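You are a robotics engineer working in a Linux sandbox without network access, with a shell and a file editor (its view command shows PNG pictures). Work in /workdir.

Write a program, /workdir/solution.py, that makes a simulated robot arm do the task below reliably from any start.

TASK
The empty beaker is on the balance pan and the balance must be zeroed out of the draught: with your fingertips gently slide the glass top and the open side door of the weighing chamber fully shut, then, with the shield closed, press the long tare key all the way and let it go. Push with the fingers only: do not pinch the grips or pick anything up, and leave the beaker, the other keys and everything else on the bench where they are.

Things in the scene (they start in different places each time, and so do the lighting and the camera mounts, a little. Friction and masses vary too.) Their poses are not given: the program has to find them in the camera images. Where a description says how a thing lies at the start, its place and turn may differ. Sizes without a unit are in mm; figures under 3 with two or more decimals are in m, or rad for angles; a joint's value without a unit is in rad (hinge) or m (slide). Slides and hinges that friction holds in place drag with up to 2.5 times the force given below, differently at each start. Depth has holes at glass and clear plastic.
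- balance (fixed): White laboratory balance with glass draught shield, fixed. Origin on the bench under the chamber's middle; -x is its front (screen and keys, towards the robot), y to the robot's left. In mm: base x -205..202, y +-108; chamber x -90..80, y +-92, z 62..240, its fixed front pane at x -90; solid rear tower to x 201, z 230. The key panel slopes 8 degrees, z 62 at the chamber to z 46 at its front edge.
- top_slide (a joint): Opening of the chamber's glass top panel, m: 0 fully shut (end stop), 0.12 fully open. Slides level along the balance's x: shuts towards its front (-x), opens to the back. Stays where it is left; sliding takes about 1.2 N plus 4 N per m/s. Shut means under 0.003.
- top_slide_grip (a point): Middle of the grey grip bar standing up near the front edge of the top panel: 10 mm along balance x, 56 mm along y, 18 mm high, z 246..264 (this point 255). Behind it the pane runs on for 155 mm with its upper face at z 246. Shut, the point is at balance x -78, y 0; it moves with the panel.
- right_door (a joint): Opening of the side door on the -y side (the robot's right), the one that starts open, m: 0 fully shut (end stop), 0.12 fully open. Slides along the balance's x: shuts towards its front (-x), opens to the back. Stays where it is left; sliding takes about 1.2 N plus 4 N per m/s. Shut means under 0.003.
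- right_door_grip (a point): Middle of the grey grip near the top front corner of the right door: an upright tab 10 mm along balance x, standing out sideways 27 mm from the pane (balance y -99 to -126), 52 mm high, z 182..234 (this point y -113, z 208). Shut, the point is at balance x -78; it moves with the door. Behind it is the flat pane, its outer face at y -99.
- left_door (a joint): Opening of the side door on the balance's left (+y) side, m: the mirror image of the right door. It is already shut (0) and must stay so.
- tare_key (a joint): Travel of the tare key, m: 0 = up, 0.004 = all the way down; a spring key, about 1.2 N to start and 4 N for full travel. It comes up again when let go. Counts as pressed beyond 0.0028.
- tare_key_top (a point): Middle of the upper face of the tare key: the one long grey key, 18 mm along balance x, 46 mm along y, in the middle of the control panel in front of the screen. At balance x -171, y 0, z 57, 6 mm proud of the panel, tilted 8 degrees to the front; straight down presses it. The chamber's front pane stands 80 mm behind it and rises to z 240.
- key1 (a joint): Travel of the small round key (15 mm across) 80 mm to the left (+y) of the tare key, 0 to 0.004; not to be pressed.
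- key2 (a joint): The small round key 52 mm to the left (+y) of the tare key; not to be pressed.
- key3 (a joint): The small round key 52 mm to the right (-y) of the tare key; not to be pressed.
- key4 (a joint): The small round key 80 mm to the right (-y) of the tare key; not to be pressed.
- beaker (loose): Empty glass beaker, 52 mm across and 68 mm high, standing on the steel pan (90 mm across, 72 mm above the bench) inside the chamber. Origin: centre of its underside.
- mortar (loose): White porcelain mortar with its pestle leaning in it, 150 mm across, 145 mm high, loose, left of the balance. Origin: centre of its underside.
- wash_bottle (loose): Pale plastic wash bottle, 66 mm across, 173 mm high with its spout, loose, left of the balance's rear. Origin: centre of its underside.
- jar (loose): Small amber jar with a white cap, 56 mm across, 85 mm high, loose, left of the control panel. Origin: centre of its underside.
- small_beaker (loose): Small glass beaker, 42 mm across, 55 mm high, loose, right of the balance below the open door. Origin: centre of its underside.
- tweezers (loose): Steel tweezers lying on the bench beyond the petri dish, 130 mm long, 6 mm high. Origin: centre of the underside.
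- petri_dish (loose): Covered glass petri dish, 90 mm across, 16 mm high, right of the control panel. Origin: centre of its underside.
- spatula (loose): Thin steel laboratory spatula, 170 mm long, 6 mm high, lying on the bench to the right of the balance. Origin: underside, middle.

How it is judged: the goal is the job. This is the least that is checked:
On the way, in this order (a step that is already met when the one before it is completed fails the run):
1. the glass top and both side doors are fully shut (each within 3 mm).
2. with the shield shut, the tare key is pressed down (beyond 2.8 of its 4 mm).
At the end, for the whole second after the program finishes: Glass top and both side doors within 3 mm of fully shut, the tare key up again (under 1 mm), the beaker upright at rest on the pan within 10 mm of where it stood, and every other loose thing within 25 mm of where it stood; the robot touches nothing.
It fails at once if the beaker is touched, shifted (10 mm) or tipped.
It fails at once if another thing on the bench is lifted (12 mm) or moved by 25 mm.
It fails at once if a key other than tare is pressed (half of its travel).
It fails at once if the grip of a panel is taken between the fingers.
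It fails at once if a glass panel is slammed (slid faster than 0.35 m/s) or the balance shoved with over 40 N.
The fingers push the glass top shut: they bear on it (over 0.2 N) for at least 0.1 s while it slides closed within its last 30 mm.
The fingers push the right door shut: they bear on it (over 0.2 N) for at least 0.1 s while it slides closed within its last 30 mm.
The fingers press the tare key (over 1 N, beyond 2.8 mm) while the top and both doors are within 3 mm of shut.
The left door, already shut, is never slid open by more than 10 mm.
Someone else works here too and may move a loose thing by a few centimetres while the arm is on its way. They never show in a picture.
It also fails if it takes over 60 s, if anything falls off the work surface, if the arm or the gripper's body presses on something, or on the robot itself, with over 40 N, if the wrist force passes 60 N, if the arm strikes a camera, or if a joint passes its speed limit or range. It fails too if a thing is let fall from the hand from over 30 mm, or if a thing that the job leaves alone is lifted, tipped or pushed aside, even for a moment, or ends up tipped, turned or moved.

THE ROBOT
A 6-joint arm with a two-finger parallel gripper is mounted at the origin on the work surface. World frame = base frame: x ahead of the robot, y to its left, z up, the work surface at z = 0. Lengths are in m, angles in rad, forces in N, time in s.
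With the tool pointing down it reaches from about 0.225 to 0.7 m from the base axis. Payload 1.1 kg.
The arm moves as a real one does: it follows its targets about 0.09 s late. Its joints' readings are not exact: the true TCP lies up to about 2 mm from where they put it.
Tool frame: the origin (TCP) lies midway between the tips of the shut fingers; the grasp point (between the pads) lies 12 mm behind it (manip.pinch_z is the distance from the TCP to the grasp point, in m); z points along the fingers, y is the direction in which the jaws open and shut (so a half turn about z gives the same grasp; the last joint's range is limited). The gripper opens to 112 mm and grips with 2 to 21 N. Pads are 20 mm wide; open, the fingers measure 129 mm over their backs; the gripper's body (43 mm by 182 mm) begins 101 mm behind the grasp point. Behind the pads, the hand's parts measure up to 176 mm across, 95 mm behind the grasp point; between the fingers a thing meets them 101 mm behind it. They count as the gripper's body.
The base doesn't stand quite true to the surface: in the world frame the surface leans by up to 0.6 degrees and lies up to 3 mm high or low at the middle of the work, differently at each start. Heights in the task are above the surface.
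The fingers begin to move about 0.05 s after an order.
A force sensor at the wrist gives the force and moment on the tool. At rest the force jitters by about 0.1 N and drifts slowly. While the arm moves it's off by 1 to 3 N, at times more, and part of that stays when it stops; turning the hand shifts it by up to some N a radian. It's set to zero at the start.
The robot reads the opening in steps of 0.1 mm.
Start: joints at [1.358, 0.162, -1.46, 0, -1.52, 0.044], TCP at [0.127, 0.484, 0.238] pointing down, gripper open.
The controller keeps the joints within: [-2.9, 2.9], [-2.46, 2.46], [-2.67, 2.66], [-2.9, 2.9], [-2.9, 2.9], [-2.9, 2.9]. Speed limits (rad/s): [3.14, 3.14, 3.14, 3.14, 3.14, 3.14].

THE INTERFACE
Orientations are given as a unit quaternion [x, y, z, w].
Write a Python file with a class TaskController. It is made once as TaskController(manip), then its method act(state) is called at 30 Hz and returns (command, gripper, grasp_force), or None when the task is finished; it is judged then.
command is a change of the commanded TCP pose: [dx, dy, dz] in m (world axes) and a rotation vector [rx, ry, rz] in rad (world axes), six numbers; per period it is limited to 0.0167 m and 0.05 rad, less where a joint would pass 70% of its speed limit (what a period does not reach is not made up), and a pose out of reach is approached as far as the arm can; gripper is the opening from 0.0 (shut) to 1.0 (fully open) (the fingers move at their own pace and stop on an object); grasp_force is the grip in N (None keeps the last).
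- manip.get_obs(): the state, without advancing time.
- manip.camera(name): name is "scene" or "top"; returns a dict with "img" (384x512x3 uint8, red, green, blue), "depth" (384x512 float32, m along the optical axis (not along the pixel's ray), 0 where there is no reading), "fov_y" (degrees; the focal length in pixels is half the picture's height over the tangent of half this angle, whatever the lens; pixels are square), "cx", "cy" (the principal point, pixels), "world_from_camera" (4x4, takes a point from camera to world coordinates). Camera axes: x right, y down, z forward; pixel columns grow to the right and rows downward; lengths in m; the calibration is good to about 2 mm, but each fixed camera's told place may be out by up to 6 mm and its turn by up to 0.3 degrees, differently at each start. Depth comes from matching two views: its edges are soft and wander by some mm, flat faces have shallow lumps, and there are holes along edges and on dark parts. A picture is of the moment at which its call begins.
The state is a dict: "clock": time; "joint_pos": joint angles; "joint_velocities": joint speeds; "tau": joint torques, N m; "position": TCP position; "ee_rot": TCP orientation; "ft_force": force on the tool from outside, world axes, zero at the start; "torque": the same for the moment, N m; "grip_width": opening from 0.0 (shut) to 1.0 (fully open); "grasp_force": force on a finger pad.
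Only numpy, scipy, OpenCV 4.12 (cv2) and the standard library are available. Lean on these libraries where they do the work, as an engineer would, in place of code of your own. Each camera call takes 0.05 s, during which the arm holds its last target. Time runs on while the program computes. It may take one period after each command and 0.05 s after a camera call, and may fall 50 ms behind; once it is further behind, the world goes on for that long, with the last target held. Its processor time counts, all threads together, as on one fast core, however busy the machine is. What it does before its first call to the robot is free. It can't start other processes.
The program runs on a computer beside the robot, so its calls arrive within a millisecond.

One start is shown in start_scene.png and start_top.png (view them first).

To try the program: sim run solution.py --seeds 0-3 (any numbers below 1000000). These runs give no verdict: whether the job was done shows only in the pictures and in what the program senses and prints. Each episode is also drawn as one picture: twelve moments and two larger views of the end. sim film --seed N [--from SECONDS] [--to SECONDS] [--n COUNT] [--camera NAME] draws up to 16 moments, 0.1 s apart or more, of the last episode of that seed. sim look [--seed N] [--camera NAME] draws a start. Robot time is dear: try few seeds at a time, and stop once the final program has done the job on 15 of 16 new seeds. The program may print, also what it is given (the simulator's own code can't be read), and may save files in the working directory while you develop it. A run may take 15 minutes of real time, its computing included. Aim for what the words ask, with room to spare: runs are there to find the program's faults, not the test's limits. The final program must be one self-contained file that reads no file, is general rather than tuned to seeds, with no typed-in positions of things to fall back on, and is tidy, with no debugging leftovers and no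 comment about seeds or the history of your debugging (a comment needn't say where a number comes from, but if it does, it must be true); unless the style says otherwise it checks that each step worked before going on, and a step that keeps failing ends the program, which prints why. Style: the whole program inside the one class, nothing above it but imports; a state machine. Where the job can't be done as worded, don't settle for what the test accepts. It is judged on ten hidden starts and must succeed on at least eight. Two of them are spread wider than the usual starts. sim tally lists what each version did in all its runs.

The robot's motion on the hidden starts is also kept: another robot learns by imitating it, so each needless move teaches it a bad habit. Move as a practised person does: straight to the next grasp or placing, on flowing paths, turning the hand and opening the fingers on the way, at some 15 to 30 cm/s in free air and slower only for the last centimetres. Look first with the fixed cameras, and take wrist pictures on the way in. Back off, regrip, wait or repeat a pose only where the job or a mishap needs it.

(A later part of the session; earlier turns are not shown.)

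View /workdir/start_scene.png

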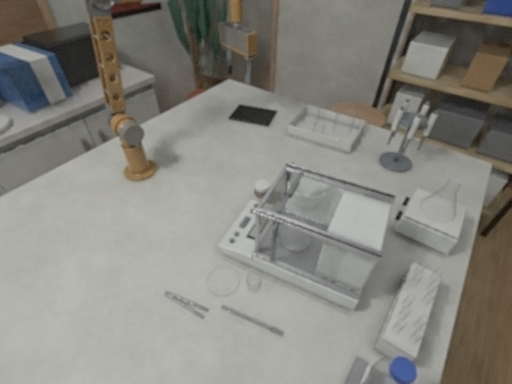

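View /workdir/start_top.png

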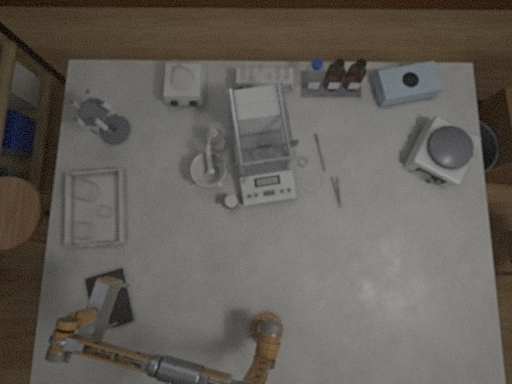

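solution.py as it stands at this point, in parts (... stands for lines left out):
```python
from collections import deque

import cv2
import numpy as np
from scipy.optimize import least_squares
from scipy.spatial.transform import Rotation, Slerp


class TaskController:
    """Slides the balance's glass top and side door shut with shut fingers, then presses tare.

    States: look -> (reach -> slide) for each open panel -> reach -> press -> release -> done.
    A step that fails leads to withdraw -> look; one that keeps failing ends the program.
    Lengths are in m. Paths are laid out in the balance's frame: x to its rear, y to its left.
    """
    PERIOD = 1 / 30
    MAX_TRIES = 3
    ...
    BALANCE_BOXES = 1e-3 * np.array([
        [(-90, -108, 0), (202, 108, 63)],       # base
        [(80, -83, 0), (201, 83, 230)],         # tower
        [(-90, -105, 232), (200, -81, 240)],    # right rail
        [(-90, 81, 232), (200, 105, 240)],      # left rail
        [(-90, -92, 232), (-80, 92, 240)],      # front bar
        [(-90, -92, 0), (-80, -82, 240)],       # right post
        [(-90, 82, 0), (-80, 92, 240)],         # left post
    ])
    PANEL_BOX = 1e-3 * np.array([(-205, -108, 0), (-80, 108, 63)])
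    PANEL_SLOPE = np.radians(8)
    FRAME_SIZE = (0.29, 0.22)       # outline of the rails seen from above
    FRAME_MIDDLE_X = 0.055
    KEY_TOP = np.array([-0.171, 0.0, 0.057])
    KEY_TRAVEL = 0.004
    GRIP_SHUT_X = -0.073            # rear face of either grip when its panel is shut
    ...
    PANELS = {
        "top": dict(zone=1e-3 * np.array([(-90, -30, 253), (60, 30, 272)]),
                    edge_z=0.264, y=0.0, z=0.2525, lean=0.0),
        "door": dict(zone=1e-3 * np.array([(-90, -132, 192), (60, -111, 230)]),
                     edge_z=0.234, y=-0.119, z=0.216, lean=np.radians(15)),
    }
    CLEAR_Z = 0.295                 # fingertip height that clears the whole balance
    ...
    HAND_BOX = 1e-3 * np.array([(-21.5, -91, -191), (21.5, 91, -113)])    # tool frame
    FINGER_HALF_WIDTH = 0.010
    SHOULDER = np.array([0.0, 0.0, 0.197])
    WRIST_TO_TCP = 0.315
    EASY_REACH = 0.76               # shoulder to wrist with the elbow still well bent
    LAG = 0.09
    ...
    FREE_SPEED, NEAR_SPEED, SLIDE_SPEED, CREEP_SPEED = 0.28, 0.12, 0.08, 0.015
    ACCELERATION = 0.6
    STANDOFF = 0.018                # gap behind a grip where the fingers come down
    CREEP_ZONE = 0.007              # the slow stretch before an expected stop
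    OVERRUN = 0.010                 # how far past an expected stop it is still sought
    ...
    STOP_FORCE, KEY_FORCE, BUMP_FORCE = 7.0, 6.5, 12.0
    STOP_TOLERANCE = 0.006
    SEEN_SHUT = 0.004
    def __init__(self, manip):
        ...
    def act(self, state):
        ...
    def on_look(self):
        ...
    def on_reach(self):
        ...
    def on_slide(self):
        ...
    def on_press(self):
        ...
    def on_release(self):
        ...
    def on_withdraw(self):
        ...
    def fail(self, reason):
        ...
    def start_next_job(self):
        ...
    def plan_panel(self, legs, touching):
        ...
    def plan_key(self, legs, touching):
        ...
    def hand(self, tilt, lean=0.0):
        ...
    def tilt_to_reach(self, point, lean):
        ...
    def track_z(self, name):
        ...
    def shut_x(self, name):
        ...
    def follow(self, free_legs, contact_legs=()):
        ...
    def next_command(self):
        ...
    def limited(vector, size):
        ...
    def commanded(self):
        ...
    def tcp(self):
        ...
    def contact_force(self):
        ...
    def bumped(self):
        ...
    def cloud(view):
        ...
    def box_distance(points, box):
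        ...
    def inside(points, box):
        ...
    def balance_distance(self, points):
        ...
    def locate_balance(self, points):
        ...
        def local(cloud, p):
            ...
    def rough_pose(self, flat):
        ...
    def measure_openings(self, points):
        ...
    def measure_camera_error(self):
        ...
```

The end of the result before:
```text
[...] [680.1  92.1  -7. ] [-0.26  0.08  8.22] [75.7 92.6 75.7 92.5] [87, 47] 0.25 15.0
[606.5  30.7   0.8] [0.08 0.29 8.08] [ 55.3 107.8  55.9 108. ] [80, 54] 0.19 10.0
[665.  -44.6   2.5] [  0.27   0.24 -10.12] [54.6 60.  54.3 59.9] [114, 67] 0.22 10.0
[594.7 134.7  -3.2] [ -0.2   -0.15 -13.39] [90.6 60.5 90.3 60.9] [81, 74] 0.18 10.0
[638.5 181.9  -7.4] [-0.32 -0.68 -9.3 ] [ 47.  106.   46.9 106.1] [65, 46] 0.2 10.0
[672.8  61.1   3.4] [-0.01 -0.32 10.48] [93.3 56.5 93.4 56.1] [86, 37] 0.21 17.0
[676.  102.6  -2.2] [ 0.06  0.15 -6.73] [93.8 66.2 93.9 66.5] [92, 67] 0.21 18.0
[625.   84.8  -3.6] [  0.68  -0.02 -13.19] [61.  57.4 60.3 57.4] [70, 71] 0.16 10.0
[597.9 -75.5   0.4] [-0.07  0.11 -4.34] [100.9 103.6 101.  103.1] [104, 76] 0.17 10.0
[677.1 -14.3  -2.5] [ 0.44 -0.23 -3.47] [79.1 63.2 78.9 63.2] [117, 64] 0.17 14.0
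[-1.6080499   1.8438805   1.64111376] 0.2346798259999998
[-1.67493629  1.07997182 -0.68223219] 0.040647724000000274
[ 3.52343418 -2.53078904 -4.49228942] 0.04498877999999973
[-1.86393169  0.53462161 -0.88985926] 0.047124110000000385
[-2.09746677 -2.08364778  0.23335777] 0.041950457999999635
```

```bash
cd /workdir; cat > wrap.txt <<'E'

import pickle, time
class Spy:
    def __init__(s,m): s.m=m; s.pics=[]
    def get_obs(s): return s.m.get_obs()
    def camera(s,n):
        o=s.m.get_obs(); c=s.m.camera(n); s.pics.append((o,c)); return c
class TaskController(Base):
    def __init__(s,m):
        super().__init__(Spy(m)); s.log=[]; s.last=None
    def act(s,st):
        r=super().act(st)
        if s.origin is not None:
            s.log.append(dict(st=s.obs,state=s.state,job=s.job,cmd=s.commanded(),tcp=s.tcp(),f=s.axes.inv().apply(st['ft_force']),f0=s.axes.inv().apply(s.force_zero),pos=s.position,rot=s.rotation.as_quat()))
            if (s.state,s.job)!=s.last:
                mm=lambda v:np.round(np.array(v,float)*1e3,1)
                print(round(st['clock'],2),s.state,s.job,'tcp',mm(s.tcp()),'cmd-tcp',mm(s.commanded()-s.tcp()),'open',mm(list(s.openings.values())))
                s.last=(s.state,s.job)
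        if r is None:
            print('origin',s.origin.round(3),'yaw',s.axes.as_euler('xyz',degrees=True)[2].round(1),'camerr',None if s.camera_error is None else (s.camera_error*1e3).round(1),'stops',np.round(np.array(s.stop_errors)*1e3,1))
            pickle.dump(dict(log=s.log,pics=s.manip.pics,origin=s.origin,axes=s.axes.as_quat(),err=s.camera_error,stops=s.stop_errors),open('/workdir/data/r_%d.pkl'%time.time_ns(),'wb'))
        return r
E
cat > mk.sh <<'E'
sed 's/^class TaskController:/class Base:/' solution.py | cat - wrap.txt > dev.py
E
sh mk.sh; sim run dev.py --seeds 0
```

```text
seed 0: ran (14.32 s, 0.09 s of it while the program computed)
  peaks (forces smoothed over 0.04 s; joint_speed as a share of its limit): {'wrist_N': 9.37, 'joint_speed': 0.24}
  printed:
    0.0 reach top tcp [-633.5  394.9  220.8] cmd-tcp [ 0.3 -0.2  0.1] open [ 75.2 102.5]
    3.84 slide top tcp [ 29.9  -2.2 252.9] cmd-tcp [-9.4  2.2  1.5] open [ 75.2 102.5]
    5.67 reach door tcp [-61.4  -0.7 255.2] cmd-tcp [-4.7  0.4 -0.6] open [  0.  102.5]
    7.31 slide door tcp [  58.4 -116.   216. ] cmd-tcp [-8.7 -3.   2.4] open [  0.  102.5]
    9.47 reach key tcp [ -59.1 -119.5  219.2] cmd-tcp [-4.7  0.3 -0.8] open [0. 0.]
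    11.59 press key tcp [-170.7   -0.5   67.7] cmd-tcp [-0.7  0.5 -5.9] open [1.3 1.5]
    12.43 release key tcp [-169.7   -0.2   53. ] cmd-tcp [-1.7  0.2 -2.7] open [1.3 1.5]
    Shield shut and tare pressed.
    13.03 done key tcp [-175.7   -0.4   92.2] cmd-tcp [-0.7  0.4  2.6] open [1.3 1.5]
    origin [ 0.645 -0.05   0.011] yaw -14.0 camerr [  0.3   2.2 -10.1] stops [-0.4 -0.3]
seed 0 drawn, picture: /workdir/pics/film_20_0.png
1 run
```

View /workdir/pics/film_20_0.png

```bash
cd /workdir; cat > tr.py <<'E'
import pickle,glob,sys,numpy as np
np.set_printoptions(suppress=True,linewidth=200,precision=1,floatmode='fixed')
d=pickle.load(open(sorted(glob.glob('data/r_*'))[int(sys.argv[1])],'rb'))
a,b,s=float(sys.argv[2]),float(sys.argv[3]),int(sys.argv[4])
for l in d['log'][::s]:
    if a<=l['st']['clock']<=b: print('%.2f'%l['st']['clock'],l['state'],l['cmd']*1e3,l['tcp']*1e3,l['f'],l['f']-l['f0'])
E
python3 tr.py -1 0 3.3 6; python3 tr.py -1 3.3 13.1 1 | awk 'NR%2==0 || ($1>5.3&&$1<6.0) || ($1>11.6&&$1<12.8)'
```

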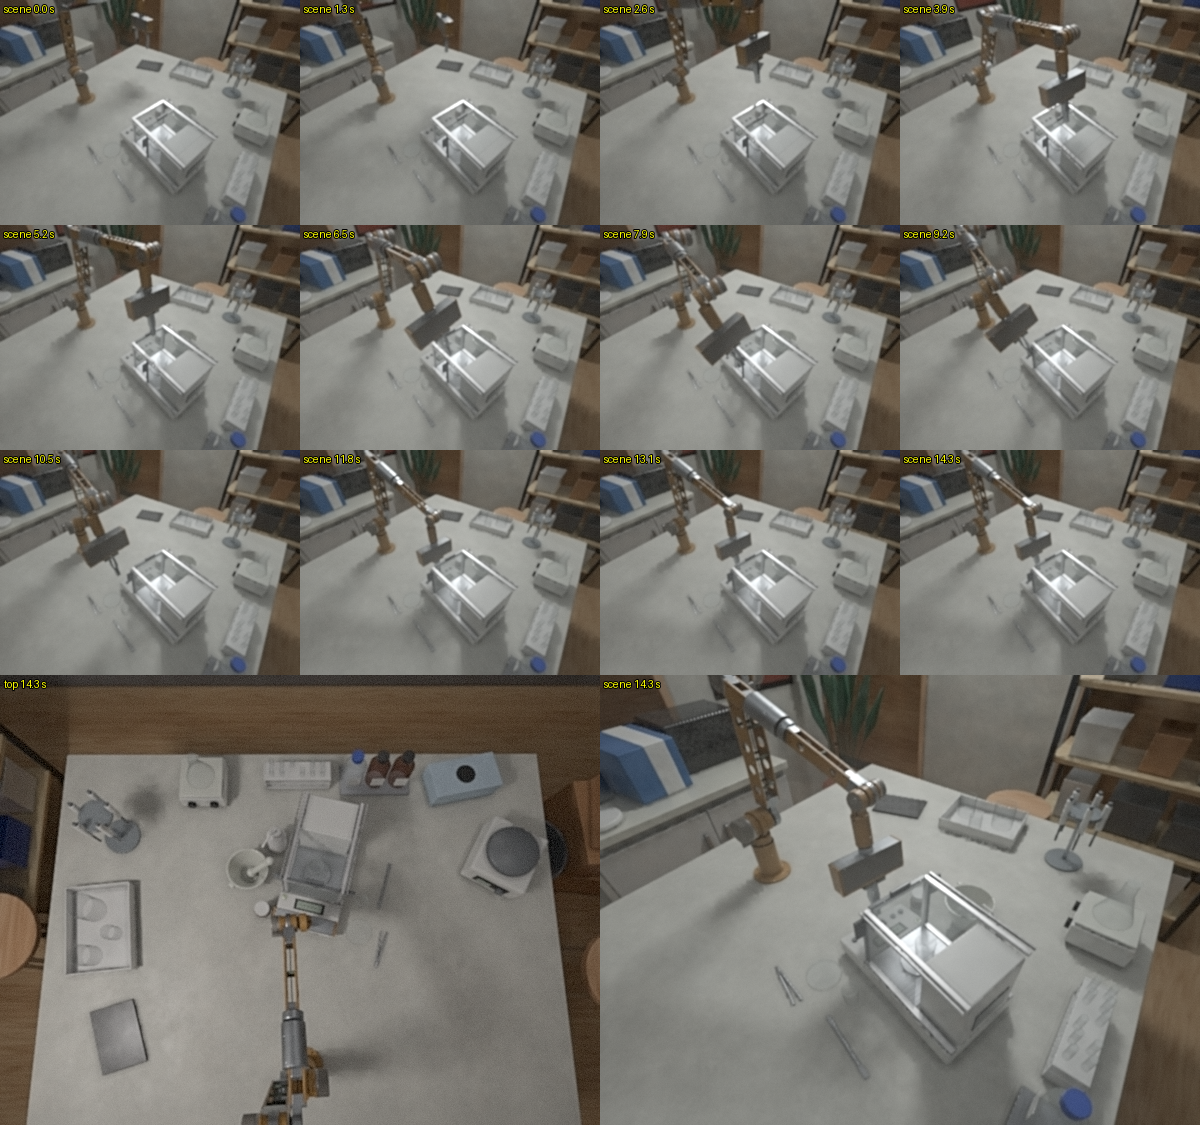

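```text
0.19 reach [-633.2  394.7  220.9] [-633.5  394.9  220.8] [0.0 0.0 0.0] [0.0 0.0 0.0]
0.39 reach [-620.0  386.9  225.1] [-631.3  394.6  223.7] [-1.5  0.3  0.8] [-1.5  0.3  0.8]
0.59 reach [-586.8  367.2  235.6] [-608.0  380.7  230.2] [-1.6  0.4 -1.1] [-1.6  0.4 -1.1]
0.79 reach [-540.6  339.8  250.2] [-566.7  356.5  243.0] [-0.8  0.5 -0.9] [-0.8  0.5 -0.9]
0.99 reach [-494.0  312.1  264.3] [-520.4  327.2  257.9] [-0.1  0.5 -0.6] [-0.1  0.5 -0.6]
1.19 reach [-446.9  284.2  276.3] [-473.7  299.4  271.2] [ 0.5  0.0 -0.2] [ 0.5  0.0 -0.2]
1.39 reach [-399.5  256.1  285.9] [-426.8  271.1  281.7] [ 0.0  0.9 -0.4] [ 0.0  0.9 -0.4]
1.59 reach [-351.7  227.8  293.2] [-380.3  241.6  288.1] [-0.2  0.8  0.5] [-0.2  0.8  0.5]
1.79 reach [-303.8  199.3  298.2] [-333.2  213.1  296.0] [-0.5  0.1 -0.6] [-0.5  0.1 -0.6]
1.99 reach [-255.6  170.8  300.7] [-285.6  184.9  300.2] [0.8 0.2 0.2] [0.8 0.2 0.2]
2.19 reach [-207.5  142.2  301.0] [-237.7  156.6  301.8] [ 0.2 -0.5 -0.1] [ 0.2 -0.5 -0.1]
2.39 reach [-159.3  113.6  299.8] [-189.8  128.4  301.3] [ 0.7 -1.4 -0.5] [ 0.7 -1.4 -0.5]
2.59 reach [-111.2   85.1  298.6] [-141.8  100.0  300.2] [ 0.1 -1.1  0.1] [ 0.1 -1.1  0.1]
2.79 reach [-63.0  56.5 297.4] [-93.5  71.4 299.2] [ 1.4 -0.4 -0.7] [ 1.4 -0.4 -0.7]
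2.99 reach [-15.4  28.2 296.2] [-45.2  43.2 298.2] [ 1.2 -2.3  0.3] [ 1.2 -2.3  0.3]
3.19 reach [ 17.9   8.5 294.6] [ -1.4  14.8 298.8] [ 1.5 -1.7  0.5] [ 1.5 -1.7  0.5]
3.34 reach [ 26.5   3.4 289.6] [ 15.4   4.2 300.4] [ 1.0 -1.7  0.6] [ 1.0 -1.7  0.6]
3.41 reach [ 30.1   1.3 283.9] [ 21.6   3.1 297.0] [ 0.6 -1.5  0.7] [ 0.6 -1.5  0.7]
3.48 reach [ 31.9   0.2 276.3] [ 26.7   2.1 291.2] [ 0.9 -0.9 -0.5] [ 0.9 -0.9 -0.5]
3.54 reach [ 32.3   0.0 268.3] [ 31.0   0.9 285.5] [ 1.8 -1.2 -0.3] [ 1.8 -1.2 -0.3]
3.61 reach [ 32.3   0.0 261.2] [ 32.9  -0.3 277.5] [ 1.1 -0.9 -1.0] [ 1.1 -0.9 -1.0]
3.67 reach [ 31.3  -0.0 256.9] [ 33.6  -1.5 268.4] [ 0.7 -1.4  0.0] [ 0.7 -1.4  0.0]
3.74 reach [ 28.3   0.0 254.7] [ 33.5  -2.4 260.0] [ 1.4 -1.9 -0.3] [ 1.4 -1.9 -0.3]
3.81 reach [ 23.2   0.0 254.4] [ 31.5  -2.3 254.3] [ 1.9 -1.2 -0.9] [ 1.9 -1.2 -0.9]
3.88 slide [ 17.8   0.0 254.4] [ 27.8  -2.2 252.3] [ 1.8 -0.8 -0.1] [0.3 0.4 0.1]
3.94 slide [ 12.5   0.0 254.4] [ 23.1  -2.0 252.4] [ 0.9 -0.9 -0.6] [-0.5  0.4 -0.4]
4.01 slide [  7.2   0.0 254.4] [ 18.0  -1.6 252.8] [ 1.3 -0.6  0.0] [-0.2  0.7  0.3]
4.08 slide [  1.8   0.0 254.4] [ 15.3  -1.1 253.4] [ 4.2 -1.1 -0.3] [ 2.8  0.2 -0.0]
4.14 slide [ -3.5  -0.0 254.4] [ 10.5  -1.2 253.5] [ 3.7 -1.8 -1.2] [ 2.3 -0.5 -1.0]
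4.21 slide [ -8.8  -0.0 254.4] [  5.1  -1.2 253.5] [ 4.4 -0.9 -0.7] [ 2.9  0.4 -0.4]
4.28 slide [-14.2   0.0 254.4] [ -0.2  -1.2 253.5] [ 3.8 -1.0 -0.4] [ 2.3  0.3 -0.2]
4.34 slide [-19.5  -0.0 254.4] [ -5.8  -1.2 253.4] [ 3.5 -1.3 -1.4] [ 2.0 -0.0 -1.1]
4.41 slide [-24.8  -0.0 254.4] [-12.0  -1.2 253.4] [ 3.0 -0.4 -1.1] [ 1.6  0.9 -0.8]
4.47 slide [-30.2   0.0 254.4] [-18.1  -1.2 253.4] [ 3.8 -0.4 -1.9] [ 2.3  0.9 -1.6]
4.54 slide [-35.5   0.0 254.4] [-24.0  -1.2 253.5] [ 3.8 -0.6 -1.7] [ 2.3  0.7 -1.4]
4.61 slide [-40.8  -0.0 254.4] [-29.7  -1.1 253.9] [ 3.5 -1.2 -1.2] [ 2.0  0.1 -1.0]
4.67 slide [-46.2  -0.0 254.4] [-35.3  -1.0 254.2] [ 3.7 -1.9 -1.4] [ 2.2 -0.7 -1.2]
4.74 slide [-51.1  -0.0 254.4] [-40.8  -0.9 254.5] [ 3.9 -2.2 -1.2] [ 2.4 -0.9 -0.9]
4.81 slide [-53.8  -0.0 254.4] [-46.2  -0.9 254.7] [ 3.3 -2.4 -1.3] [ 1.8 -1.1 -1.1]
4.88 slide [-54.8  -0.0 254.4] [-50.4  -0.7 255.0] [ 3.1 -2.2 -1.2] [ 1.6 -0.9 -0.9]
4.94 slide [-55.8   0.0 254.4] [-52.6  -0.6 255.2] [ 3.4 -1.7 -0.8] [ 1.9 -0.4 -0.5]
5.01 slide [-56.8   0.0 254.4] [-53.9  -0.6 255.1] [ 3.5 -2.2 -0.9] [ 2.0 -0.9 -0.6]
5.08 slide [-57.8  -0.0 254.4] [-54.9  -0.6 255.1] [ 3.6 -2.4 -0.7] [ 2.1 -1.2 -0.4]
5.14 slide [-58.8   0.0 254.4] [-55.9  -0.6 255.1] [ 3.0 -2.5 -1.0] [ 1.6 -1.3 -0.7]
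5.21 slide [-59.8  -0.0 254.4] [-56.9  -0.6 255.1] [ 3.3 -2.6 -0.2] [ 1.9 -1.4  0.0]
5.28 slide [-60.8   0.0 254.4] [-57.9  -0.6 255.1] [ 3.4 -2.6 -0.1] [ 1.9 -1.3  0.2]
5.31 slide [-61.3   0.0 254.4] [-58.4  -0.6 255.1] [ 3.7 -2.3 -0.5] [ 2.2 -1.1 -0.3]
5.34 slide [-61.8   0.0 254.4] [-58.9  -0.6 255.1] [ 3.3 -2.1 -0.0] [ 1.9 -0.9  0.2]
5.38 slide [-62.3   0.0 254.4] [-59.4  -0.6 255.1] [ 3.3 -1.9  0.1] [ 1.8 -0.6  0.4]
5.41 slide [-62.8  -0.0 254.4] [-59.9  -0.6 255.1] [ 3.2 -1.9 -0.1] [ 1.7 -0.6  0.2]
5.44 slide [-63.3  -0.0 254.4] [-60.4  -0.6 255.1] [ 3.2 -2.4  0.5] [ 1.7 -1.1  0.7]
5.47 slide [-63.8   0.0 254.4] [-60.9  -0.6 255.1] [ 3.3 -2.3  0.3] [ 1.8 -1.0  0.5]
5.51 slide [-64.3   0.0 254.4] [-61.3  -0.6 255.1] [ 4.0 -2.4 -0.1] [ 2.5 -1.1  0.1]
5.54 slide [-64.8  -0.0 254.4] [-61.3  -0.6 255.1] [ 5.1 -2.1 -0.5] [ 3.6 -0.8 -0.3]
5.58 slide [-65.3  -0.0 254.4] [-61.3  -0.6 255.1] [ 6.1 -1.7 -1.1] [ 4.6 -0.4 -0.8]
5.61 slide [-65.8  -0.0 254.4] [-61.3  -0.7 255.2] [ 7.1 -1.3 -1.0] [ 5.6 -0.1 -0.7]
5.64 slide [-66.3   0.0 254.4] [-61.4  -0.7 255.2] [ 7.9 -1.3 -1.6] [ 6.5 -0.0 -1.4]
5.67 reach [-66.0  -0.2 254.6] [-61.4  -0.7 255.2] [ 9.2 -1.1 -1.7] [ 7.7  0.1 -1.4]
5.71 reach [-65.3  -0.7 254.9] [-61.4  -0.7 255.2] [ 9.9 -1.3 -2.2] [ 8.4 -0.0 -1.9]
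5.74 reach [-64.1  -1.7 255.5] [-61.4  -0.7 255.2] [10.3 -1.1 -2.3] [ 8.8  0.2 -2.0]
5.78 reach [-62.4  -3.0 256.4] [-61.4  -0.6 255.2] [10.0 -1.4 -1.8] [ 8.5 -0.1 -1.6]
5.81 reach [-60.1  -4.6 257.5] [-61.4  -0.6 255.2] [ 9.9 -0.5 -1.9] [ 8.4  0.8 -1.6]
5.84 reach [-57.4  -6.7 258.8] [-61.4  -0.6 255.2] [ 9.5 -1.2 -3.0] [ 8.1  0.1 -2.8]
5.88 reach [-54.5  -9.1 260.1] [-61.3  -0.6 255.3] [ 7.0  0.1 -2.6] [ 5.5  1.4 -2.3]
5.91 reach [-51.5 -11.6 261.1] [-61.4  -0.6 255.6] [ 4.5 -0.7 -1.9] [ 3.0  0.6 -1.7]
5.94 reach [-48.5 -14.4 262.0] [-61.5  -0.5 256.3] [ 2.6  0.5 -0.8] [ 1.1  1.8 -0.6]
5.97 reach [-45.2 -17.7 262.6] [-61.2  -2.3 257.5] [-1.0 -0.4  0.7] [-2.4  0.8  0.9]
6.01 reach [-41.4 -21.6 263.0] [-58.1  -5.3 258.9] [ 1.4 -0.6  0.8] [-0.0  0.7  1.0]
6.08 reach [-32.7 -31.1 263.6] [-51.9 -10.9 261.2] [0.7 0.2 0.6] [-0.7  1.5  0.8]
6.14 reach [-22.1 -42.4 264.3] [-44.4 -18.4 262.3] [ 0.2 -0.4  0.7] [-1.3  0.9  0.9]
6.21 reach [ -9.8 -55.7 265.2] [-34.8 -27.9 263.2] [ 0.2 -1.4  0.5] [-1.3 -0.2  0.8]
6.28 reach [  2.9 -69.4 266.0] [-23.6 -39.4 264.1] [-0.1 -1.0  0.4] [-1.6  0.2  0.6]
6.34 reach [ 15.5 -83.0 266.9] [-11.2 -52.4 264.9] [ 0.5 -1.5  0.7] [-1.0 -0.2  0.9]
6.41 reach [ 27.1 -95.6 267.7] [  1.5 -65.9 265.8] [ 0.9 -1.1  0.0] [-0.6  0.2  0.3]
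6.47 reach [  37.0 -106.1  268.3] [ 14.0 -79.4 266.6] [ 0.7 -1.0  0.5] [-0.8  0.2  0.8]
6.54 reach [  44.9 -114.8  268.9] [ 25.2 -92.9 267.2] [ 0.7 -2.1  0.3] [-0.8 -0.8  0.6]
6.61 reach [  51.3 -121.3  268.2] [  34.6 -107.0  267.4] [ 0.9 -4.1 -0.2] [-0.5 -2.8  0.0]
6.67 reach [  55.8 -125.4  265.5] [  42.2 -114.7  267.6] [ 1.5 -1.4  0.8] [ 0.0 -0.1  1.0]
6.74 reach [  58.9 -127.5  261.3] [  48.2 -120.8  266.4] [ 1.0 -1.7  0.9] [-0.5 -0.5  1.1]
6.81 reach [  60.9 -128.0  254.9] [  52.9 -124.4  263.6] [ 1.5 -1.9  0.3] [-0.0 -0.6  0.6]
6.88 reach [  61.7 -126.7  247.0] [  56.9 -126.2  259.1] [ 1.5 -1.4  1.0] [-0.0 -0.1  1.2]
6.94 reach [  61.7 -124.6  239.3] [  60.5 -126.4  254.2] [ 1.3 -1.1  1.0] [-0.2  0.2  1.3]
7.01 reach [  61.7 -122.5  231.6] [  61.9 -125.9  247.5] [ 1.3 -1.7  0.9] [-0.2 -0.4  1.2]
7.08 reach [  61.7 -120.7  224.8] [  62.4 -124.3  239.1] [ 1.3 -1.1  1.1] [-0.2  0.2  1.3]
7.14 reach [  60.6 -119.6  220.7] [  62.4 -122.3  230.5] [ 0.9 -0.8  1.1] [-0.5  0.5  1.3]
7.21 reach [  57.6 -119.1  218.7] [  62.0 -120.1  223.2] [ 1.1 -1.1  0.4] [-0.4  0.2  0.7]
7.28 reach [  52.4 -119.0  218.4] [  60.1 -117.5  217.5] [ 1.7 -1.4 -0.8] [ 0.2 -0.1 -0.5]
7.34 slide [  47.1 -119.0  218.4] [  56.5 -114.5  215.7] [2.4 0.9 0.2] [ 1.2  2.0 -0.6]
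7.41 slide [  41.8 -119.0  218.4] [  51.8 -115.8  215.9] [ 0.9 -0.5  0.5] [-0.3  0.6 -0.3]
7.47 slide [  36.4 -119.0  218.4] [  46.7 -116.3  216.4] [ 1.2 -1.0  0.2] [-0.0 -0.0 -0.5]
7.54 slide [  31.1 -119.0  218.4] [  43.4 -116.4  216.9] [ 2.6 -0.3 -0.5] [ 1.4  0.7 -1.3]
7.61 slide [  25.8 -119.0  218.4] [  38.7 -116.3  217.0] [ 2.3 -1.2 -0.7] [ 1.1 -0.2 -1.5]
7.67 slide [  20.4 -119.0  218.4] [  33.4 -116.3  217.0] [ 2.2 -1.3 -0.6] [ 1.0 -0.3 -1.4]
7.74 slide [  15.1 -119.0  218.4] [  28.1 -116.4  217.0] [ 2.6 -0.8 -0.4] [ 1.4  0.2 -1.1]
7.81 slide [   9.8 -119.0  218.4] [  22.3 -116.3  217.0] [ 3.4 -0.8 -1.0] [ 2.2  0.2 -1.7]
7.88 slide [   4.4 -119.0  218.4] [  16.3 -116.4  217.2] [ 2.9 -0.2 -0.4] [ 1.7  0.8 -1.1]
7.94 slide [  -0.9 -119.0  218.4] [  10.6 -116.4  217.7] [ 2.5 -0.8 -0.2] [ 1.2  0.3 -1.0]
8.01 slide [  -6.2 -119.0  218.4] [   5.0 -116.5  218.2] [ 2.7 -1.2 -0.7] [ 1.5 -0.2 -1.5]
8.07 slide [ -11.6 -119.0  218.4] [  -0.6 -116.7  218.5] [ 2.8  0.5 -0.7] [ 1.6  1.6 -1.4]
8.14 slide [ -16.9 -119.0  218.4] [  -6.1 -117.1  218.9] [ 2.4 -0.4 -0.1] [ 1.2  0.6 -0.9]
8.21 slide [ -22.2 -119.0  218.4] [ -11.5 -117.5  219.1] [1.9 0.2 0.5] [ 0.7  1.2 -0.3]
8.28 slide [ -27.6 -119.0  218.4] [ -16.9 -117.8  219.3] [3.1 0.3 0.1] [ 1.9  1.4 -0.7]
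8.34 slide [ -32.9 -119.0  218.4] [ -22.3 -118.1  219.4] [ 2.7 -0.2  1.0] [1.5 0.8 0.3]
8.41 slide [ -38.2 -119.0  218.4] [ -27.7 -118.4  219.4] [2.8 0.1 0.6] [ 1.6  1.1 -0.2]
8.47 slide [ -43.6 -119.0  218.4] [ -33.1 -118.6  219.4] [2.6 0.0 0.8] [1.4 1.1 0.1]
8.54 slide [ -48.7 -119.0  218.4] [ -38.4 -118.8  219.4] [2.9 0.6 0.5] [ 1.7  1.6 -0.3]
8.61 slide [ -51.5 -119.0  218.4] [ -43.7 -118.9  219.4] [ 2.8 -0.4  0.1] [ 1.5  0.7 -0.6]
8.68 slide [ -52.6 -119.0  218.4] [ -48.1 -119.1  219.3] [ 2.5 -0.1  0.4] [ 1.3  0.9 -0.3]
8.74 slide [ -53.6 -119.0  218.4] [ -50.4 -119.3  219.3] [2.7 0.2 1.1] [1.5 1.2 0.3]
8.81 slide [ -54.6 -119.0  218.4] [ -51.7 -119.4  219.3] [2.7 0.2 1.1] [1.5 1.2 0.3]
8.88 slide [ -55.6 -119.0  218.4] [ -52.7 -119.4  219.2] [2.5 0.1 1.0] [1.3 1.1 0.2]
8.94 slide [ -56.6 -119.0  218.4] [ -53.7 -119.4  219.2] [ 2.4 -0.2  1.5] [1.2 0.8 0.7]
9.01 slide [ -57.6 -119.0  218.4] [ -54.7 -119.4  219.2] [ 2.5 -0.1  2.0] [1.3 0.9 1.2]
9.07 slide [ -58.6 -119.0  218.4] [ -55.7 -119.4  219.2] [ 2.5 -0.4  2.0] [1.3 0.6 1.2]
9.14 slide [ -59.6 -119.0  218.4] [ -56.7 -119.4  219.1] [2.7 0.1 2.2] [1.5 1.2 1.5]
9.21 slide [ -60.6 -119.0  218.4] [ -57.7 -119.4  219.1] [ 2.4 -0.6  1.9] [1.2 0.4 1.1]
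9.28 slide [ -61.6 -119.0  218.4] [ -58.8 -119.5  219.0] [ 2.6 -0.1  2.5] [1.4 0.9 1.8]
9.34 slide [ -62.6 -119.0  218.4] [ -59.0 -119.5  219.0] [5.0 0.2 1.4] [3.8 1.2 0.6]
9.41 slide [ -63.6 -119.0  218.4] [ -59.1 -119.5  219.1] [6.9 0.1 0.6] [ 5.7  1.1 -0.1]
9.47 reach [ -63.8 -119.3  218.4] [ -59.1 -119.5  219.2] [ 9.4  0.1 -0.4] [ 8.1  1.1 -1.1]
9.54 reach [ -61.8 -120.9  218.4] [ -59.1 -119.6  219.2] [10.3  0.3 -1.2] [ 9.1  1.3 -1.9]
9.61 reach [ -57.8 -124.4  218.4] [ -59.1 -119.6  219.2] [ 9.6  0.7 -0.8] [ 8.4  1.7 -1.5]
9.68 reach [ -55.1 -129.7  218.4] [ -59.0 -119.7  219.0] [5.3 2.2 1.6] [4.1 3.2 0.8]
9.74 reach [ -54.8 -136.3  218.4] [ -58.7 -124.3  218.0] [ 2.0 -0.1  0.8] [ 0.8  0.9 -0.0]
9.81 reach [ -56.0 -144.2  218.3] [ -58.9 -130.7  216.6] [ 2.6 -0.3  0.4] [ 1.4  0.7 -0.4]
9.88 reach [ -59.0 -149.5  217.8] [ -58.9 -139.1  216.0] [ 1.3 -0.9  0.3] [ 0.1  0.1 -0.5]
9.94 reach [ -63.7 -152.7  217.0] [ -59.8 -147.9  216.0] [ 0.9 -0.3 -0.2] [-0.3  0.7 -0.9]
10.01 reach [ -70.6 -153.8  215.7] [ -61.5 -155.9  215.6] [ 1.2 -2.8 -0.9] [-0.0 -1.8 -1.6]
10.07 reach [ -80.3 -153.2  213.8] [ -65.6 -156.9  215.7] [ 1.6 -0.5  0.2] [ 0.4  0.5 -0.5]
10.14 reach [ -92.5 -152.2  211.5] [ -72.9 -156.9  214.6] [ 1.7 -0.7 -0.5] [ 0.5  0.3 -1.3]
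10.21 reach [-106.2 -150.6  208.5] [ -83.1 -156.0  212.9] [ 0.8 -0.8  0.1] [-0.4  0.2 -0.7]
10.28 reach [-117.5 -147.1  204.7] [ -95.6 -154.8  210.6] [ 0.6 -2.2  0.4] [-0.7 -1.1 -0.4]
10.34 reach [-126.7 -142.0  200.1] [-107.9 -152.3  207.7] [ 0.9 -2.0 -0.3] [-0.3 -0.9 -1.1]
10.41 reach [-134.0 -135.2  194.6] [-118.5 -148.3  203.9] [-0.0 -1.2  0.8] [-1.3 -0.2 -0.0]
10.47 reach [-139.5 -126.3  188.1] [-127.2 -142.7  199.1] [ 1.4 -1.3  0.8] [ 0.2 -0.2  0.0]
10.54 reach [-143.3 -115.1  180.3] [-134.0 -135.3  193.5] [ 2.1 -1.7  1.0] [ 0.9 -0.7  0.2]
10.61 reach [-146.6 -101.5  171.1] [-139.0 -125.8  186.6] [ 1.6 -2.4  0.4] [ 0.4 -1.4 -0.4]
10.68 reach [-150.3  -86.4  160.8] [-142.6 -113.9  178.5] [ 1.6 -2.0  1.7] [ 0.4 -1.0  0.9]
10.74 reach [-154.0  -71.3  150.5] [-146.2  -99.9  168.9] [ 2.1 -2.1  0.8] [ 0.9 -1.1  0.1]
10.81 reach [-157.7  -56.1  140.2] [-149.9  -85.0  158.9] [ 0.9 -2.7  0.2] [-0.3 -1.7 -0.6]
10.88 reach [-161.3  -41.3  130.1] [-153.5  -69.5  149.7] [ 1.0 -2.1  0.2] [-0.2 -1.1 -0.6]
10.94 reach [-164.4  -28.4  121.3] [-157.1  -53.4  139.9] [ 2.0 -1.9 -0.2] [ 0.8 -0.9 -1.0]
11.01 reach [-167.0  -17.7  114.0] [-160.8  -37.7  130.4] [ 1.2 -0.5  0.0] [-0.0  0.5 -0.7]
11.07 reach [-169.0   -9.6  106.5] [-163.9  -25.8  122.0] [ 1.0 -0.6 -1.0] [-0.2  0.5 -1.8]
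11.14 reach [-170.2   -4.6   98.9] [-166.2  -15.7  114.5] [ 0.1 -1.0  0.5] [-1.1  0.0 -0.2]
11.21 reach [-170.9   -1.8   91.4] [-167.9   -8.4  107.0] [ 0.5  0.1 -0.4] [-0.7  1.1 -1.1]
11.32 reach [-171.3   -0.3   83.6] [-170.0   -2.6   94.8] [-0.0 -1.6 -0.5] [-1.2 -0.6 -1.2]
11.39 reach [-171.4    0.0   75.6] [-169.4   -1.2   90.0] [ 1.4 -1.1  0.7] [ 0.2 -0.1 -0.1]
11.46 reach [-171.4   -0.0   68.4] [-169.7   -0.5   82.6] [ 1.9 -1.3 -0.2] [ 0.7 -0.3 -1.0]
11.53 reach [-171.4   -0.0   63.8] [-170.2   -0.4   74.5] [ 1.0 -1.3 -0.6] [-0.2 -0.2 -1.3]
11.59 press [-171.4   -0.0   61.8] [-170.7   -0.5   67.7] [ 0.8 -0.9  0.2] [-0.2  0.4  0.3]
11.62 press [-171.4   -0.0   61.3] [-170.8   -0.6   65.3] [ 0.9 -1.5  0.2] [-0.1 -0.2  0.4]
11.66 press [-171.4    0.0   60.8] [-170.9   -0.6   63.6] [ 1.4 -1.4  0.2] [ 0.4 -0.2  0.4]
11.69 press [-171.4   -0.0   60.3] [-170.8   -0.6   62.5] [ 1.1 -1.6  0.4] [ 0.2 -0.3  0.5]
11.72 press [-171.4    0.0   59.8] [-170.7   -0.6   61.7] [ 1.5 -1.3  0.4] [ 0.6 -0.0  0.6]
11.76 press [-171.4   -0.0   59.3] [-170.5   -0.5   61.2] [ 1.3 -1.3  0.4] [ 0.4 -0.1  0.6]
11.79 press [-171.4   -0.0   58.8] [-170.4   -0.4   60.8] [ 1.4 -1.1 -0.1] [0.5 0.1 0.0]
11.82 press [-171.4   -0.0   58.3] [-170.3   -0.4   60.3] [ 1.2 -1.2  0.4] [0.3 0.1 0.5]
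11.86 press [-171.4   -0.0   57.8] [-170.3   -0.3   59.8] [ 1.2 -1.2  0.3] [0.2 0.1 0.5]
11.89 press [-171.4    0.0   57.3] [-170.2   -0.3   59.4] [ 1.9 -1.4 -0.1] [ 0.9 -0.1  0.1]
11.93 press [-171.4   -0.0   56.8] [-170.2   -0.3   58.9] [ 1.5 -1.2  0.4] [0.6 0.0 0.5]
11.96 press [-171.4   -0.0   56.3] [-170.2   -0.3   58.4] [ 1.8 -1.0  0.0] [0.9 0.3 0.1]
11.99 press [-171.4   -0.0   55.8] [-170.3   -0.3   57.9] [ 1.4 -1.0  0.1] [0.5 0.2 0.3]
12.03 press [-171.4   -0.0   55.3] [-170.3   -0.2   57.3] [ 1.3 -1.6 -0.2] [ 0.3 -0.3 -0.0]
12.06 press [-171.4   -0.0   54.8] [-170.3   -0.2   56.9] [ 1.0 -0.9  0.8] [0.1 0.3 1.0]
12.09 press [-171.4    0.0   54.3] [-170.2   -0.2   56.6] [ 0.9 -1.1  1.7] [-0.0  0.2  1.8]
12.12 press [-171.4   -0.0   53.8] [-170.2   -0.2   56.2] [ 0.9 -1.4  1.8] [-0.0 -0.1  1.9]
12.16 press [-171.4   -0.0   53.3] [-170.1   -0.2   55.8] [ 0.5 -1.1  1.8] [-0.4  0.2  2.0]
12.19 press [-171.4   -0.0   52.8] [-170.0   -0.2   55.4] [ 0.5 -1.5  2.1] [-0.5 -0.2  2.2]
12.22 press [-171.4   -0.0   52.3] [-170.0   -0.2   55.0] [ 0.1 -1.2  2.7] [-0.8  0.0  2.8]
12.26 press [-171.4    0.0   51.8] [-169.9   -0.2   54.6] [ 0.0 -1.0  2.9] [-0.9  0.3  3.1]
12.29 press [-171.4    0.0   51.3] [-169.9   -0.2   54.1] [-0.1 -1.3  3.1] [-1.1 -0.0  3.3]
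12.32 press [-171.4   -0.0   50.8] [-169.8   -0.2   53.7] [-0.2 -1.1  3.6] [-1.2  0.2  3.7]
12.36 press [-171.4    0.0   50.3] [-169.7   -0.2   53.3] [ 0.0 -1.2  3.7] [-0.9  0.1  3.8]
12.39 press [-171.4   -0.0   49.8] [-169.7   -0.2   53.0] [-1.2 -1.4  6.2] [-2.1 -0.2  6.3]
12.43 release [-171.4   -0.0   50.2] [-169.7   -0.2   53.0] [-2.0 -1.6  7.8] [-3.0 -0.3  8.0]
12.46 release [-171.5   -0.0   51.2] [-169.7   -0.2   52.9] [-2.8 -1.9  9.0] [-3.8 -0.6  9.1]
12.49 release [-171.7    0.0   52.8] [-169.7   -0.2   52.9] [-2.7 -1.9  9.3] [-3.7 -0.6  9.4]
12.53 release [-172.0   -0.0   55.1] [-169.7   -0.2   52.9] [-2.7 -2.0  9.0] [-3.7 -0.7  9.1]
12.56 release [-172.3   -0.0   58.1] [-169.7   -0.2   53.0] [-1.5 -1.6  7.2] [-2.4 -0.3  7.3]
12.59 release [-172.7   -0.0   61.7] [-169.7   -0.3   53.2] [ 1.1 -0.8  3.2] [0.1 0.5 3.4]
12.62 release [-173.1   -0.0   65.7] [-169.9   -0.3   54.1] [ 1.3 -1.0  2.7] [0.4 0.3 2.9]
12.66 release [-173.6   -0.0   69.7] [-170.1   -0.2   55.7] [ 2.4 -1.0  1.8] [1.5 0.3 1.9]
12.69 release [-174.0   -0.0   73.7] [-171.4   -0.5   58.0] [ 1.9 -1.1  0.1] [0.9 0.2 0.2]
12.72 release [-174.5   -0.0   77.6] [-175.0   -1.4   60.4] [-0.2 -1.8  0.8] [-1.1 -0.5  0.9]
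12.76 release [-174.9   -0.0   81.6] [-176.6   -1.6   63.2] [-0.0 -1.3 -0.3] [-1.0 -0.0 -0.2]
12.79 release [-175.3   -0.0   85.4] [-176.7   -1.5   67.1] [ 0.4 -0.9 -0.7] [-0.6  0.4 -0.5]
12.86 release [-176.0   -0.0   91.2] [-176.4   -1.1   76.2] [ 0.9 -1.4 -0.2] [-0.1 -0.1 -0.1]
12.93 release [-176.3   -0.0   94.2] [-176.0   -0.7   84.4] [ 1.6 -1.5  0.1] [ 0.6 -0.3  0.2]
12.99 release [-176.4    0.0   94.8] [-175.7   -0.4   90.4] [ 1.2 -1.6  0.6] [ 0.3 -0.4  0.7]
```

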